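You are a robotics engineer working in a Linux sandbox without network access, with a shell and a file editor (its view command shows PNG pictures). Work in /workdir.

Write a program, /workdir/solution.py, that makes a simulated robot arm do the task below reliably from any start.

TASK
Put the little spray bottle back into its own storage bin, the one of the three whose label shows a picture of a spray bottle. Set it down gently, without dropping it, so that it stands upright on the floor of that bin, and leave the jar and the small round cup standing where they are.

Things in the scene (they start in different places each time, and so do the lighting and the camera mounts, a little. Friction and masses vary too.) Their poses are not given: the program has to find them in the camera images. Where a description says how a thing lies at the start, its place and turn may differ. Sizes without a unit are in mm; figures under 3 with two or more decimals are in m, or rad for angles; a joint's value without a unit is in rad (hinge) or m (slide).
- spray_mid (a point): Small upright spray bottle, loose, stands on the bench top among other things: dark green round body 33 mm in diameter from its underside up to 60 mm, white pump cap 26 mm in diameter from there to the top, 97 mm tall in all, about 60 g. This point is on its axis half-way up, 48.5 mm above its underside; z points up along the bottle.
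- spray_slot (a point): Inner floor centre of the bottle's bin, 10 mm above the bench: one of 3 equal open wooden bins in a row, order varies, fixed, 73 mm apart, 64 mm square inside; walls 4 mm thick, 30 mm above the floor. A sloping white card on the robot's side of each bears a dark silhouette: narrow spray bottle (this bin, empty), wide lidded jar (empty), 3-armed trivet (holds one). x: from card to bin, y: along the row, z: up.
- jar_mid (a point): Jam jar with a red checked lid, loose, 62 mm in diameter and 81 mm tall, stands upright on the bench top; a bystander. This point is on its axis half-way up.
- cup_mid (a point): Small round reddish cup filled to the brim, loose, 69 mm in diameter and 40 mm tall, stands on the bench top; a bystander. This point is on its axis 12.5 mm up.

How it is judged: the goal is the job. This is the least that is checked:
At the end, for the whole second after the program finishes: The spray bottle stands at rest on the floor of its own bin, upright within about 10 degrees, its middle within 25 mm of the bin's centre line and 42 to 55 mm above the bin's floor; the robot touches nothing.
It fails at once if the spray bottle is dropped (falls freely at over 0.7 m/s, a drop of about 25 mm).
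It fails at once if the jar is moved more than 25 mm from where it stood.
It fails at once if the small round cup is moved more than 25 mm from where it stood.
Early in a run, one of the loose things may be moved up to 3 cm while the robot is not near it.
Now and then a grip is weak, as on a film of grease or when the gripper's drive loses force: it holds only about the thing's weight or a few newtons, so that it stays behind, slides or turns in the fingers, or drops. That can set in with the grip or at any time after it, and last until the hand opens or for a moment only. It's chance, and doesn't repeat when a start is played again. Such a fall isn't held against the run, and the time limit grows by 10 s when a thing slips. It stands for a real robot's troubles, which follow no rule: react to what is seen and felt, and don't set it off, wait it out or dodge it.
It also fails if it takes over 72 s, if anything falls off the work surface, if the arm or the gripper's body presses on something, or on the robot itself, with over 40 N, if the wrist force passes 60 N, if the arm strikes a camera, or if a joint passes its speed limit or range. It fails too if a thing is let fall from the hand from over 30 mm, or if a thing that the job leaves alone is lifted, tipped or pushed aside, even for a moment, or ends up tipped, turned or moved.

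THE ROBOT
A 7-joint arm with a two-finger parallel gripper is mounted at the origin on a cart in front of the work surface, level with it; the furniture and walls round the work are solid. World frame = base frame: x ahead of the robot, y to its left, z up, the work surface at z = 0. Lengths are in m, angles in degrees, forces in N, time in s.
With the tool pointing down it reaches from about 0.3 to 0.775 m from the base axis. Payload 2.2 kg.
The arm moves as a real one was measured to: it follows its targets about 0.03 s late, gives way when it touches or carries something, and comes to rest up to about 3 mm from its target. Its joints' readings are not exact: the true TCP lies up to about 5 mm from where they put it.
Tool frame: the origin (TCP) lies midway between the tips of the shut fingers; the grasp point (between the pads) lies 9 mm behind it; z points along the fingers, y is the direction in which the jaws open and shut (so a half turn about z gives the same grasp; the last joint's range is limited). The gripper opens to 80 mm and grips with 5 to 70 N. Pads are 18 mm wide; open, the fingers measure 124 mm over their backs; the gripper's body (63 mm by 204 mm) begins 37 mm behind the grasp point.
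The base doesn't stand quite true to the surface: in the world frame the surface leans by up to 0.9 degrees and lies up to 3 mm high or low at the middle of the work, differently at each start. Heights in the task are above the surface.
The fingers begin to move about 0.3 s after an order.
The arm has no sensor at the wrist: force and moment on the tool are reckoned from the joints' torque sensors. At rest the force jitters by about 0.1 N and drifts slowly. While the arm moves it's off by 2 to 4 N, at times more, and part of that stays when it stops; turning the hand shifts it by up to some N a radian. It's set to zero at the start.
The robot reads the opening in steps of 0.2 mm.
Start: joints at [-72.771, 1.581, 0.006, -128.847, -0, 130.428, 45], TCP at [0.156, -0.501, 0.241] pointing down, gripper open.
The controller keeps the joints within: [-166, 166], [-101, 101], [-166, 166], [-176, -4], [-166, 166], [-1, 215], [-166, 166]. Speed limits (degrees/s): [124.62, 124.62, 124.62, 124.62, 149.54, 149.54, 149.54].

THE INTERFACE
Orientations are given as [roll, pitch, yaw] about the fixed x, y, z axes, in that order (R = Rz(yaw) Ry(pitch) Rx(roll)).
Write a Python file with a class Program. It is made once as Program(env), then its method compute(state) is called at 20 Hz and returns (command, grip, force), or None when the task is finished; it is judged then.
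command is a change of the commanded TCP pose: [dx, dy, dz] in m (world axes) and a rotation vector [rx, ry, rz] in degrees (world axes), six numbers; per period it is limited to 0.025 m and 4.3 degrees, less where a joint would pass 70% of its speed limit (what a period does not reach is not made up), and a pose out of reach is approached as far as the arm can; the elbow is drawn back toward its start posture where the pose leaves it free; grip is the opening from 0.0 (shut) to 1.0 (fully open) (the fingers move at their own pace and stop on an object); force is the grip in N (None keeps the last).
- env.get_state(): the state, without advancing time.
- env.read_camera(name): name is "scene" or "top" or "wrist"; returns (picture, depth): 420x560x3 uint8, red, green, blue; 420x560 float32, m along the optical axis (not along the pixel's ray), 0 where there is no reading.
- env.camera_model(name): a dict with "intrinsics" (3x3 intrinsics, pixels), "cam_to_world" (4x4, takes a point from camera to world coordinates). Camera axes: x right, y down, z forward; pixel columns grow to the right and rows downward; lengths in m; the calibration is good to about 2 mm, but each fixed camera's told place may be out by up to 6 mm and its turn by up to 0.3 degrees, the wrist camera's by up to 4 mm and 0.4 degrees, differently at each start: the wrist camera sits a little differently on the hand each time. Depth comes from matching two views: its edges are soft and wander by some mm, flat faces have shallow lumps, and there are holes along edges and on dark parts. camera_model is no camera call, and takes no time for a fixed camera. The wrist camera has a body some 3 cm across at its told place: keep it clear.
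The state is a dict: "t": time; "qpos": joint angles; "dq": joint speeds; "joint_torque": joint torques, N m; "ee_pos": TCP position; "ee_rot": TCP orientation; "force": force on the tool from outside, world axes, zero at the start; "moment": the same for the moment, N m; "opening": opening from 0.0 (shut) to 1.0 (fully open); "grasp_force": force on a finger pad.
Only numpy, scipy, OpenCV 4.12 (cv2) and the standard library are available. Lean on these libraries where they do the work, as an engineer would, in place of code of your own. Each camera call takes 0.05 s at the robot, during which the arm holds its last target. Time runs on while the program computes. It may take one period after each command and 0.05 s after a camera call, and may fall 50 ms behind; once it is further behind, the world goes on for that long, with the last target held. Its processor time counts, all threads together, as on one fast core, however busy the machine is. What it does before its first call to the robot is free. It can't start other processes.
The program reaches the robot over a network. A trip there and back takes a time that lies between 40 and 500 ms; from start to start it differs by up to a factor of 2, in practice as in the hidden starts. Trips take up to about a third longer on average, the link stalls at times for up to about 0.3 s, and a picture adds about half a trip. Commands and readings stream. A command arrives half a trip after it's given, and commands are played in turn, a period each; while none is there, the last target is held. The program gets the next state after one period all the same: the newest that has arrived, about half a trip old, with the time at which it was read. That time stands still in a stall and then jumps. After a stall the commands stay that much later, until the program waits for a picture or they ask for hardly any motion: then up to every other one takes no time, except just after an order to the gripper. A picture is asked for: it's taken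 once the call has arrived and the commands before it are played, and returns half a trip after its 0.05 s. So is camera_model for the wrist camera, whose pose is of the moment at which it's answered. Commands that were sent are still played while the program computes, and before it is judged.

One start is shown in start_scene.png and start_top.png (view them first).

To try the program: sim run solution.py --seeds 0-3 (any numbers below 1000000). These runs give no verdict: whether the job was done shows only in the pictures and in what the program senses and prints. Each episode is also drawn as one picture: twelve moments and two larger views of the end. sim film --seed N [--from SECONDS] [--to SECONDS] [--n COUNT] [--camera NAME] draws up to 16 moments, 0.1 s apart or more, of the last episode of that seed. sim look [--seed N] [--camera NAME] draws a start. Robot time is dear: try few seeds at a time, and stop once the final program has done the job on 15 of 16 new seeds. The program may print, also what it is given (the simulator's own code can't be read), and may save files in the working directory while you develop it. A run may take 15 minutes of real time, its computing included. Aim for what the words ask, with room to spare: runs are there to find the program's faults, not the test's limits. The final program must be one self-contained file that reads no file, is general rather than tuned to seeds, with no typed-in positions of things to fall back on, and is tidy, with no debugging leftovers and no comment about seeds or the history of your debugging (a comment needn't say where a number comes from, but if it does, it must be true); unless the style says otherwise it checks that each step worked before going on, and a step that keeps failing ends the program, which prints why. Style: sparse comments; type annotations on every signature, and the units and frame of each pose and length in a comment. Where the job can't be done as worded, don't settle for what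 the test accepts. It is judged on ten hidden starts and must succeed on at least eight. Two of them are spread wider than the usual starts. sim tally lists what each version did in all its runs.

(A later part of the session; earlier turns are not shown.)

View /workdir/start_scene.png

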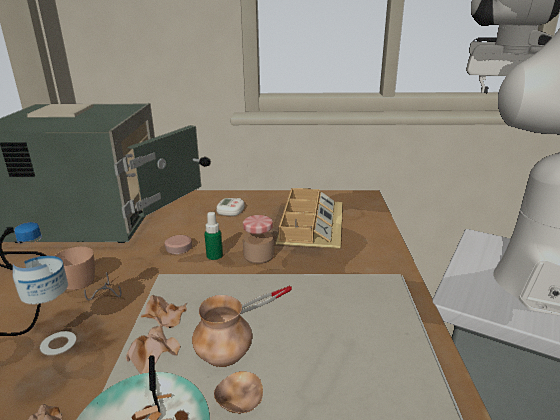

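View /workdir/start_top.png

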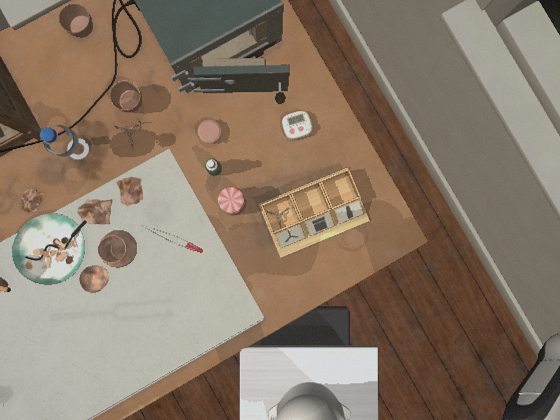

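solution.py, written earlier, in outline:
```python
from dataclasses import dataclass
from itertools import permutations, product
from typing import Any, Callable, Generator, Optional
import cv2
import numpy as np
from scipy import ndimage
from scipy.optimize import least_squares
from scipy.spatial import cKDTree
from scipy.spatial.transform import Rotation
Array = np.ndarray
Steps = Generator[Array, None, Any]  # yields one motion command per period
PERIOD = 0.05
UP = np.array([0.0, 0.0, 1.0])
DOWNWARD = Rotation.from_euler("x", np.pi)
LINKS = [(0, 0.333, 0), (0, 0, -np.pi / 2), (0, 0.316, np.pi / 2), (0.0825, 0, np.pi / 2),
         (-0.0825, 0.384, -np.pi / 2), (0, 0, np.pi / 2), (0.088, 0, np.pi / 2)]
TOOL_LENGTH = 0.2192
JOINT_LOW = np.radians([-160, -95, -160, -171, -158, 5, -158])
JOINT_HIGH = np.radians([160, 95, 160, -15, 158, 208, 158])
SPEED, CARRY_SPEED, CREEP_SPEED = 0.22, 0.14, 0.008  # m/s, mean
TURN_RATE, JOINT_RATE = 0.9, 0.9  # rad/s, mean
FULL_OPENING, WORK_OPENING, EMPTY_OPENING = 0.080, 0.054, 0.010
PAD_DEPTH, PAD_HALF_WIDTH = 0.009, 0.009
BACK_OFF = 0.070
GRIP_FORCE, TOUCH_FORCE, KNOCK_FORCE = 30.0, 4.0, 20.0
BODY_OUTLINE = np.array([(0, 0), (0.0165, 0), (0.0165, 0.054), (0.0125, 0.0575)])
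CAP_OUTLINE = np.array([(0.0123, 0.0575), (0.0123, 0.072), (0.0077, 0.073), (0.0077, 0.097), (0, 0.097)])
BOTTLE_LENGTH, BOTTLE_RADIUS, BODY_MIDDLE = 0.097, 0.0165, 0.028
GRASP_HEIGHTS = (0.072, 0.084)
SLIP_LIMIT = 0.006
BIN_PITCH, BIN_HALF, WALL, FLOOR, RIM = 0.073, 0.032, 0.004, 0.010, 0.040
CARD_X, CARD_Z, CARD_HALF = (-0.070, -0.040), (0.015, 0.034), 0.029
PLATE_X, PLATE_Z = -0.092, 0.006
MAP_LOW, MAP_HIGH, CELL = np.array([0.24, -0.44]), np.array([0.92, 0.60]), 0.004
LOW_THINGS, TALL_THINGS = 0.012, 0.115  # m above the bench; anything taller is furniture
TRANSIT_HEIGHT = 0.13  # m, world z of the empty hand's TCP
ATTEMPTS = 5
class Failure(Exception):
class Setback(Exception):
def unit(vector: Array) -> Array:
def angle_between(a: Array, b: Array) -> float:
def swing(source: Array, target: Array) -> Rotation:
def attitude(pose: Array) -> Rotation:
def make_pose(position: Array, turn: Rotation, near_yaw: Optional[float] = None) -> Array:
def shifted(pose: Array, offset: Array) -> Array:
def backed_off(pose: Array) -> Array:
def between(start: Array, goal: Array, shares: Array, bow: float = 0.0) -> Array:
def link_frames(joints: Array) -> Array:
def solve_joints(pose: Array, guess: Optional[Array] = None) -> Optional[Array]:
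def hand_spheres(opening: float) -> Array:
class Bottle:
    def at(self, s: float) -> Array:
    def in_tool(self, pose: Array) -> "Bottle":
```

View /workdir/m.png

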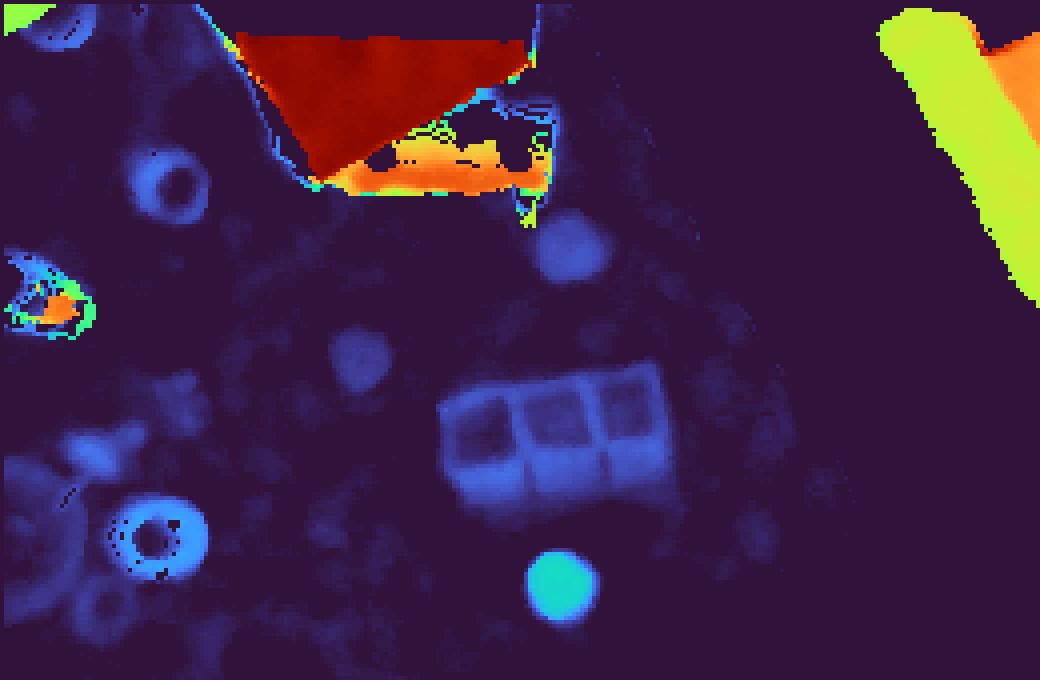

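```bash
cd /workdir; cat > dev.sh <<'E'
cat solution.py devtail.py $2 > dev.py; sim run dev.py --seeds $1
E
sh dev.sh 1-2
```

```text
seed 1: ran (26.9 s, 2.85 s of it while the program computed)
  peaks (forces smoothed over 0.04 s; joint_speed as a share of its limit): {'wrist_N': 1.1, 'joint_speed': 0.43}
  printed:
      [0.6] refine_rack 0.06s (array([ 0.486, -0.026,  0.437]), 0.81)
      [0.6] plan_grasp 0.47s ([630.0, 265.0, 63.0, 135.0, -0.0, -0.0], 22)
      [0.6] plan_route 0.09s ([453.0, -26.0, 210.0, 135.0, -0.0, -0.0], 0)
      [6.6] finger_offset 0.02s [-1.8 -3.1  0. ]
      [6.6] refine_rack 0.11s (array([ 0.486, -0.035,  0.434]), 0.88)
      [6.6] bottle_card 0.00s (0, np.float64(1.31))
    The bottle's bin is the right one.
      [6.6] plan_grasp 0.59s ([630.0, 265.0, 63.0, 150.0, -0.0, -0.0], 42)
      [6.6] plan_route 0.38s ([630.0, 265.0, 133.0, 150.0, -0.0, -0.0], 0)
      [10.3] measure_bottle 0.41s ([659.6, 242.9, -2.3], [0.009, 0.024, 1.0])
      [10.3] plan_grasp 0.40s ([663.0, 244.0, 61.0, 165.0, -0.0, -15.0], 40)
      [10.3] plan_route 0.07s ([645.0, 249.0, 130.0, 165.0, -0.0, -15.0], 0)
      [12.3] measure_bottle 0.00s None
      [12.3] plan_route 0.04s ([630.0, 253.0, 220.0, 165.0, -0.0, 0.0], 0)
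      [14.7] measure_bottle 0.00s None
      [14.7] plan_route 0.06s ([643.0, 257.0, 220.0, 165.0, -0.0, -0.0], 0)
      [16.8] measure_bottle 0.00s None
      [16.8] plan_route 0.09s ([238.0, -321.0, 250.0, 145.0, -0.0, 0.0], 0)
      [20.8] plan_route 0.13s ([639.0, 263.0, 220.0, 145.0, -0.0, 0.0], 0)
      [25.4] measure_bottle 0.00s None
    Stopped: the bottle is nowhere to be seen.
    data/r_1799217671420925596.pk slot [ 0.5167 -0.1013  0.0106]
seed 2: ran (28.82 s, 3.12 s of it while the program computed)
  peaks (forces smoothed over 0.04 s; joint_speed as a share of its limit): {'wrist_N': 11.4, 'joint_speed': 0.58}
  printed:
      [1.1] refine_rack 0.10s (array([0.5  , 0.044, 0.176]), 0.79)
      [1.1] plan_grasp 0.37s ([652.0, 156.0, 66.0, 165.0, -0.0, 0.0], 20)
      [1.1] plan_route 0.10s ([461.0, 44.0, 210.0, 165.0, -0.0, 0.0], 0)
      [8.0] finger_offset 0.02s [-3.4 -0.2  0. ]
      [8.0] refine_rack 0.08s (array([0.492, 0.042, 0.173]), 0.87)
      [8.0] bottle_card 0.00s (1, np.float64(1.34))
    The bottle's bin is the middle one.
      [8.0] plan_grasp 0.41s ([652.0, 156.0, 66.0, 165.0, -0.0, 0.0], 20)
      [8.0] plan_route 0.48s ([652.0, 156.0, 136.0, 165.0, -0.0, 0.0], 0)
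      [11.5] measure_bottle 0.51s ([664.1, 162.6, -0.7], [-0.009, -0.01, 1.0])
      [11.5] plan_grasp 0.43s ([666.0, 161.0, 63.0, 165.0, -0.0, -15.0], 21)
      [16.4] measure_held 0.02s (([17.6, 0.9, 59.0], [-0.261, -0.012, -0.965]), 'exp', ([18.2, 0.9, 60.6], [-0.253, -0.012, -0.967]), 'open', 24.8, 29.3)
      [16.4] plan_route 0.52s ([494.0, 42.0, 128.0, 165.0, 1.0, -15.0], 0)
      [20.4] measure_held 0.01s (([17.4, 1.0, 58.1], [-0.264, -0.011, -0.964]), 'exp', ([17.6, 0.9, 59.0], [-0.261, -0.012, -0.965]), 'open', 24.8, 29.3)
      [20.4] plan_route 0.13s ([493.0, 42.0, 128.0, 165.0, 1.0, -15.0], 0)
      [27.0] measure_bottle 0.32s ([491.7, 42.0, 7.4], [-0.001, -0.006, 1.0])
    The bottle stands in its bin.
    data/r_1799217677258601722.pk slot [0.4922 0.0424 0.0083]
seed 1 drawn, picture: /workdir/pics/film_5_1.png
seed 2 drawn, picture: /workdir/pics/film_5_2.png
2 run
```

```bash
cd /workdir; cat > show.py <<'E'
import sys,pickle,numpy as np,cv2
log,pics,mount,K,slot=pickle.load(open(sys.argv[1],'rb'))
I=[p[1][...,::-1].copy() for p in pics if p[0]=='wrist'][:12]
for i,p in zip(I,[p for p in pics if p[0]=='wrist']): cv2.putText(i,f"{p[3]['t']:.1f}",(5,25),0,.8,(255,255,255),2)
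while len(I)%3: I.append(I[0]*0)
cv2.imwrite(sys.argv[2] if len(sys.argv)>2 else 'm.png',np.vstack([np.hstack(I[k:k+3]) for k in range(0,len(I),3)]))
E
cat > tr.py <<'E'
import sys,pickle,numpy as np
np.set_printoptions(suppress=True,linewidth=200)
log=pickle.load(open(sys.argv[1],'rb'))[0]
for st,p,o in log[::int(sys.argv[4])]:
    if float(sys.argv[2])<st['t']<float(sys.argv[3]): print(round(st['t'],2),(p[:3]*1e3).round(1),(st['ee_pos']*1e3).round(1),st['force'].round(1),round(st['opening']*80,1),round(st['grasp_force'],1),o)
E
python3 show.py data/r_1799217671420925596.pk; python3 show.py data/r_1799217677258601722.pk m2.png; python3 tr.py data/r_1799217677258601722.pk 20 27 2
```

View /workdir/m.png

View /workdir/m2.png

View /workdir/pics/film_5_2.png

```text
20.6 [493.4  41.8 127.8] [493.2  41.8 127.8] [-1.6 -0.6 -2. ] 24.8 29.3 0.0
20.7 [493.5  41.8 127.8] [493.2  41.8 127.8] [-1.6 -0.5 -2. ] 24.8 29.3 0.0
20.79 [493.5  41.8 126.7] [493.2  41.8 127.8] [-1.6 -0.5 -2. ] 24.8 29.3 0.0
20.89 [493.5  41.8 123.4] [493.2  41.8 127.8] [-1.6 -0.6 -1.9] 24.8 29.3 0.0
21.0 [493.5  41.8 118.2] [493.2  41.8 127.8] [-1.6 -0.5 -1.9] 24.8 29.3 0.0
21.1 [493.5  41.8 111.6] [493.3  41.9 127.8] [-1.4 -0.2 -2.1] 24.8 29.3 0.0
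21.19 [493.5  41.8 104.3] [493.7  42.  128.2] [-2.4 -0.8 -1.5] 24.8 29.3 0.0
21.3 [493.5  41.8  96.7] [494.   41.8 128.4] [-2.3 -0.4 -1.8] 24.8 29.3 0.0
21.4 [493.5  41.8  89.6] [493.6  41.7 127.9] [-2.1 -0.6 -1.5] 24.8 29.3 0.0
21.49 [493.5  41.8  83.7] [493.2  41.7 125.4] [-2.1 -1.5  0.2] 24.8 29.3 0.0
21.6 [493.5  41.8  79.4] [492.5  42.  118.9] [-2.  -1.1 -0.1] 24.8 29.3 0.0
21.7 [493.5  41.8  77.2] [492.1  42.4 111.5] [-2.1 -0.4  0. ] 24.8 29.3 0.0
21.8 [493.5  41.8  76.5] [492.4  41.9 104.2] [-1.5 -0.6 -0.9] 24.8 29.3 0.0
21.9 [493.5  41.8  75.7] [492.6  41.3  97.3] [-1.8 -1.8 -0.5] 24.8 29.3 0.0
22.0 [493.5  41.8  74.9] [492.4  41.7  90.1] [-1.5 -1.7 -1.2] 24.8 29.3 0.0
22.09 [493.5  41.8  74.1] [492.5  42.   84.2] [-1.2 -0.3 -1.2] 24.8 29.3 0.0
22.2 [493.5  41.8  73.3] [492.8  41.8  79.5] [-2.6  1.1 -0.4] 24.8 29.3 0.0
22.3 [493.5  41.8  72.5] [492.9  41.7  77.5] [-1.9 -0.  -0.4] 24.8 29.3 0.0
22.4 [493.5  41.8  71.7] [493.   41.7  77.4] [-1.8 -0.8 -0.2] 24.8 29.3 0.0
22.5 [493.5  41.8  70.9] [493.   41.7  77.1] [-2.4 -1.3 -0.6] 24.8 29.3 0.0
22.6 [493.5  41.8  70.1] [492.9  42.   76.1] [-2.6 -2.2 -1.5] 24.8 29.3 0.0
22.7 [493.5  41.8  69.3] [492.8  41.9  75. ] [-2.2 -1.3 -0.5] 24.8 29.3 0.0
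22.8 [493.5  41.8  68.5] [492.9  41.9  74.3] [-2.3 -1.3 -0.2] 24.8 29.3 0.0
22.9 [493.5  41.8  67.7] [492.9  41.9  73.6] [-2.1 -0.8 -0. ] 24.8 29.3 0.0
23.0 [493.5  41.8  66.9] [492.8  41.9  72.8] [-2.4 -0.7  0.3] 24.8 29.3 0.0
23.1 [493.5  41.8  66.1] [492.8  41.9  71.9] [-3.  -1.   1.8] 24.8 29.3 0.0
23.2 [493.5  41.8  65.3] [493.3  41.9  71.8] [-2.9 -1.2  2.4] 24.8 29.3 0.0
23.3 [493.5  41.8  64.5] [493.5  41.8  71.6] [-3.1 -0.9  3.5] 24.8 29.3 0.0
23.4 [493.5  41.8  63.7] [493.6  41.7  71.1] [-3.5 -0.9  3.8] 24.8 29.3 0.0
23.5 [493.5  41.8  66. ] [493.6  41.7  70.3] [-4.  -2.1  5.4] 24.8 29.8 0.0
23.6 [493.5  41.7  68.4] [493.8  41.6  70.1] [-4.3 -1.7  6.3] 24.8 29.4 0.0
23.69 [493.6  41.7  70.7] [494.   41.6  70. ] [-4.6 -1.8  7.7] 24.8 29.5 0.0
23.8 [493.6  41.7  70.7] [494.2  41.5  69.8] [-5.3 -2.4 10. ] 24.8 29.6 0.054
23.9 [493.6  41.7  70.7] [494.5  41.4  69.6] [-5.4 -2.2 12.3] 24.8 29.6 0.054
24.0 [493.6  41.7  70.7] [494.7  41.4  69.6] [-5.  -1.7 11.6] 24.8 29.3 0.054
24.1 [493.6  41.7  70.7] [494.9  41.5  69.7] [-4.3 -1.6  8. ] 24.8 29.0 0.054
24.2 [493.6  41.7  70.7] [495.1  41.5  70. ] [-3.1 -1.3  4.4] 24.8 28.6 0.054
24.3 [493.6  41.7  70.7] [494.8  41.7  70.5] [-2.4 -1.1  0.6] 24.8 29.0 0.054
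24.4 [493.6  41.7  70.7] [494.5  42.1  70.8] [-2.1 -1.4  0.2] 24.8 29.3 0.054
24.5 [493.6  41.7  70.7] [494.4  42.   70.7] [-2.  -1.3 -0.1] 24.8 29.3 0.054
24.59 [493.6  41.7  70.7] [494.5  41.9  70.8] [-2.  -1.5  0.7] 25.5 0.0 0.054
24.7 [493.6  41.7  70.7] [494.6  41.9  70.9] [-1.8 -1.7  0.6] 34.0 0.0 0.054
24.8 [493.6  41.7  70.7] [494.6  41.9  70.9] [-2.1 -1.7  0.7] 43.7 0.0 0.054
24.9 [493.4  41.8  71.1] [494.6  41.9  71. ] [-2.  -1.9  0.9] 52.2 0.0 0.054
25.0 [492.5  42.   74.7] [494.6  41.9  71. ] [-1.9 -1.8  0.9] 53.7 0.0 0.054
25.1 [490.7  42.6  81.6] [494.6  41.9  71. ] [-1.8 -1.7  0.7] 54.0 0.0 0.054
25.2 [488.2  43.4  90.9] [494.5  41.9  71. ] [-1.9 -1.7  0.4] 54.0 0.0 0.054
25.3 [485.4  44.2 101.6] [494.5  41.9  71.1] [-1.9 -1.7  0.2] 54.0 0.0 0.054
25.4 [482.5  45.1 112.7] [494.5  41.9  71.1] [-1.9 -1.7  0.3] 54.0 0.0 0.054
25.5 [479.8  46.  122.9] [494.5  41.9  71.1] [-2.2 -1.7  0.5] 54.0 0.0 0.054
25.6 [477.6  46.6 131. ] [494.6  42.   72.2] [-2.1 -2.3 -0.3] 54.0 0.0 0.054
25.7 [476.2  47.1 136.3] [493.6  42.5  77.2] [-2.2 -1.5 -1.7] 54.0 0.0 0.054
25.8 [475.7  47.2 138.1] [491.5  43.6  86.6] [-1.4 -0.1 -1.2] 54.0 0.0 0.054
25.9 [475.7  47.2 138.1] [488.7  44.6  97.9] [-1.  -1.2 -1.1] 54.0 0.0 0.054
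26.0 [475.7  47.2 138.1] [485.6  45.4 109.2] [-1.7 -0.   0.3] 54.0 0.0 0.054
26.1 [475.7  47.2 138.1] [482.6  46.2 120. ] [-1.5 -1.6 -0.8] 54.0 0.0 0.054
```

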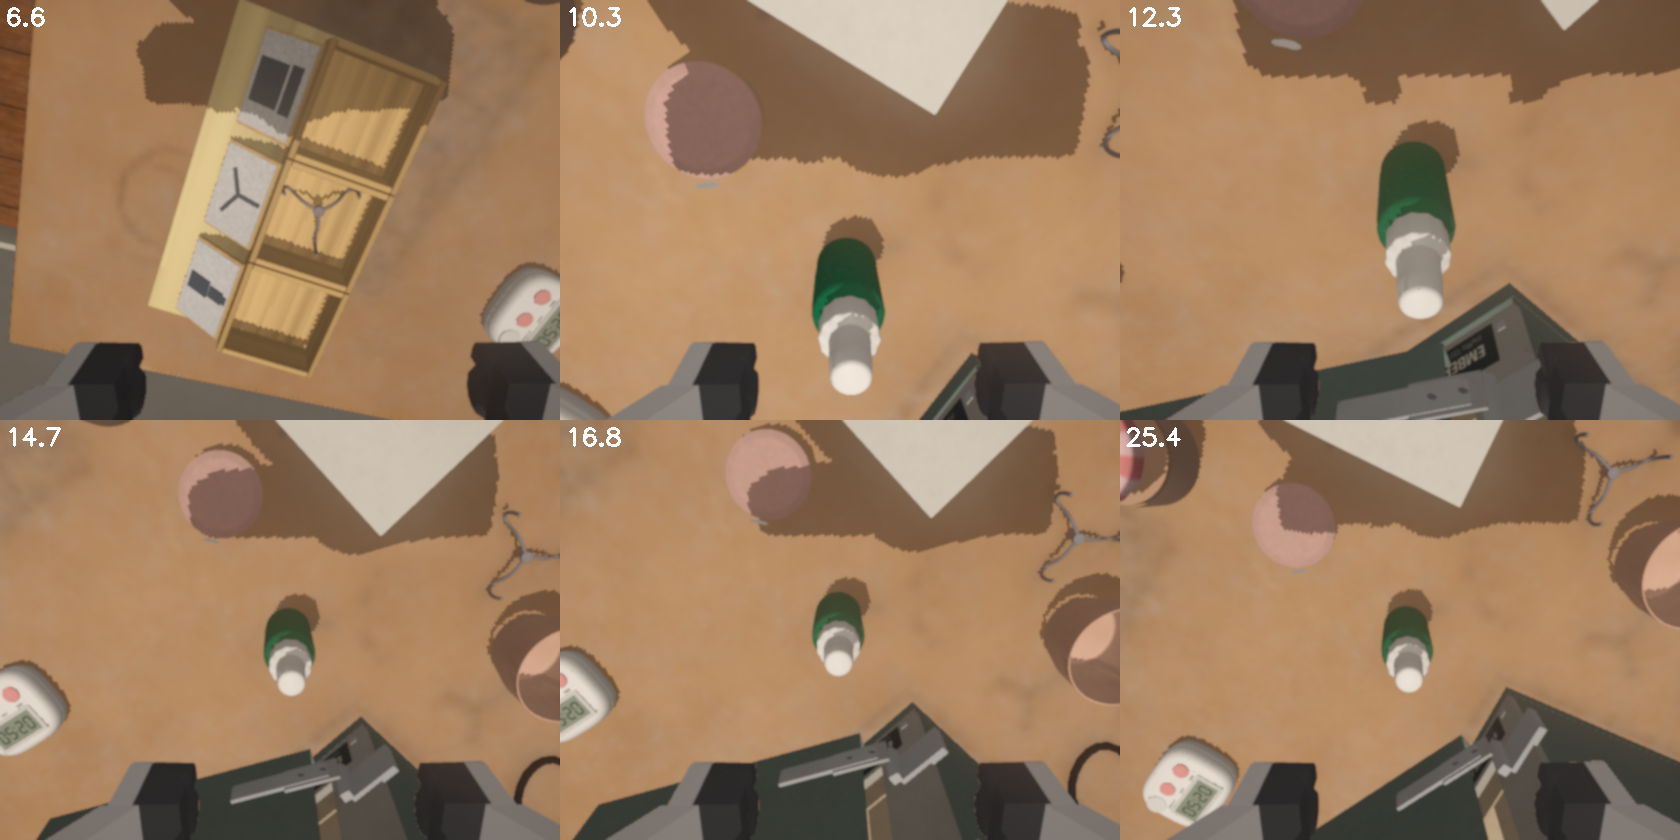

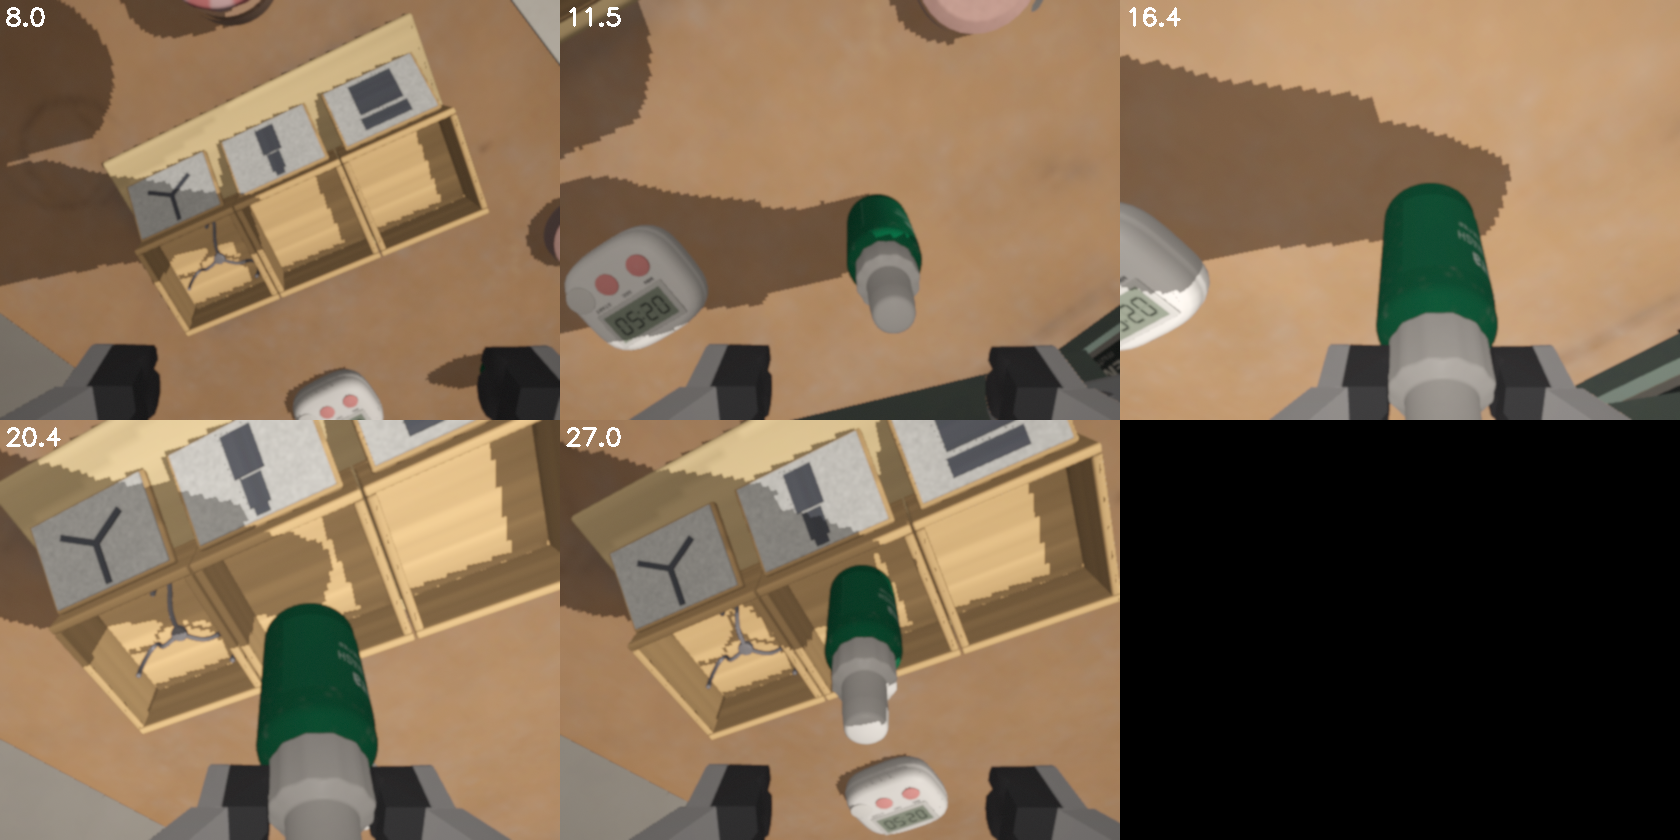

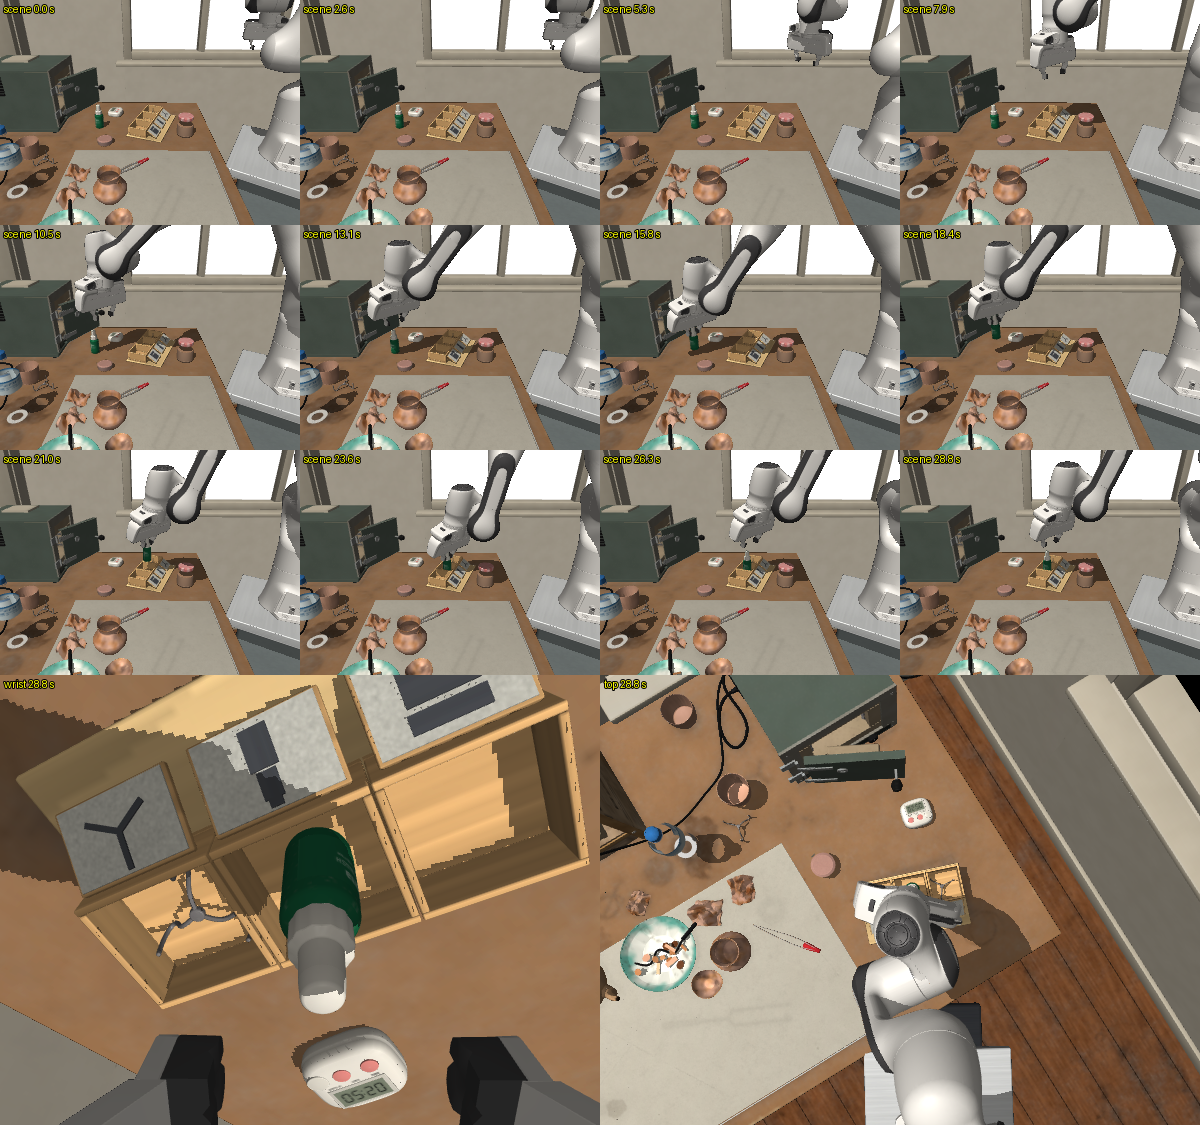

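```bash
cd /workdir; cat > load.py <<'E'
import pickle,numpy as np,cv2
from solution import *
np.set_printoptions(precision=3,suppress=True,linewidth=200)
def views(fn):
    log,pics,mount,K,slot=pickle.load(open(fn,'rb'));out=[]
    for n,r,d,st,m in pics:
        if n!='wrist': out.append((n,View(r,cv2.medianBlur(d,5),m['intrinsics'],m['cam_to_world']),None,st));continue
        p=make_pose(st['ee_pos'],Rotation.from_euler('xyz',st['ee_rot'],degrees=True));F=np.eye(4);F[:3,:3]=attitude(p).as_matrix();F[:3,3]=p[:3]
        v=View(r,d,K,F@mount);v.drop_hand_and_edges(p);out.append((n,v,p,st))
    return out
E
python3 -c "
from load import *
I=[]
for n,v,p,st in views('data/r_1799217671420925596.pk'):
    if n!='wrist':continue
    g=cv2.inRange(v.hsv,(50,60,12),(95,255,255))>0
    if g.sum()<100: continue
    print(st['t'],g.sum(),(g&v.valid).sum(),np.percentile(v.hsv[g],[10,50,90],axis=0).tolist(),np.median(v.points[g&v.valid],0))
    a=v.picture[...,::-1].copy();a[~v.valid]=(255,0,255);a[(cv2.inRange(v.hsv, (55, 125, 12), (95, 255, 255))>0)&v.valid]=(0,255,0);I.append(a)
cv2.imwrite('m.png',np.hstack(I[-5:-2]))
"
```

View /workdir/m.png

```text
10.2833 3599 3204 [[56.0, 90.0, 63.0], [68.0, 120.0, 66.0], [73.0, 169.0, 94.0]] [0.647 0.251 0.041]
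12.3 3508 3244 [[51.0, 84.0, 68.0], [56.0, 89.0, 71.0], [68.0, 123.0, 99.0]] [0.646 0.247 0.045]
14.725 435 387 [[50.0, 83.0, 74.0], [58.0, 90.0, 85.0], [67.0, 122.60000000000002, 104.0]] [0.648 0.24  0.054]
16.7667 358 317 [[50.0, 81.0, 79.0], [58.0, 89.0, 92.0], [66.0, 115.0, 107.0]] [0.647 0.24  0.054]
25.3667 436 361 [[50.0, 82.0, 77.0], [55.0, 88.0, 84.0], [66.0, 117.0, 103.5]] [0.648 0.247 0.054]
```

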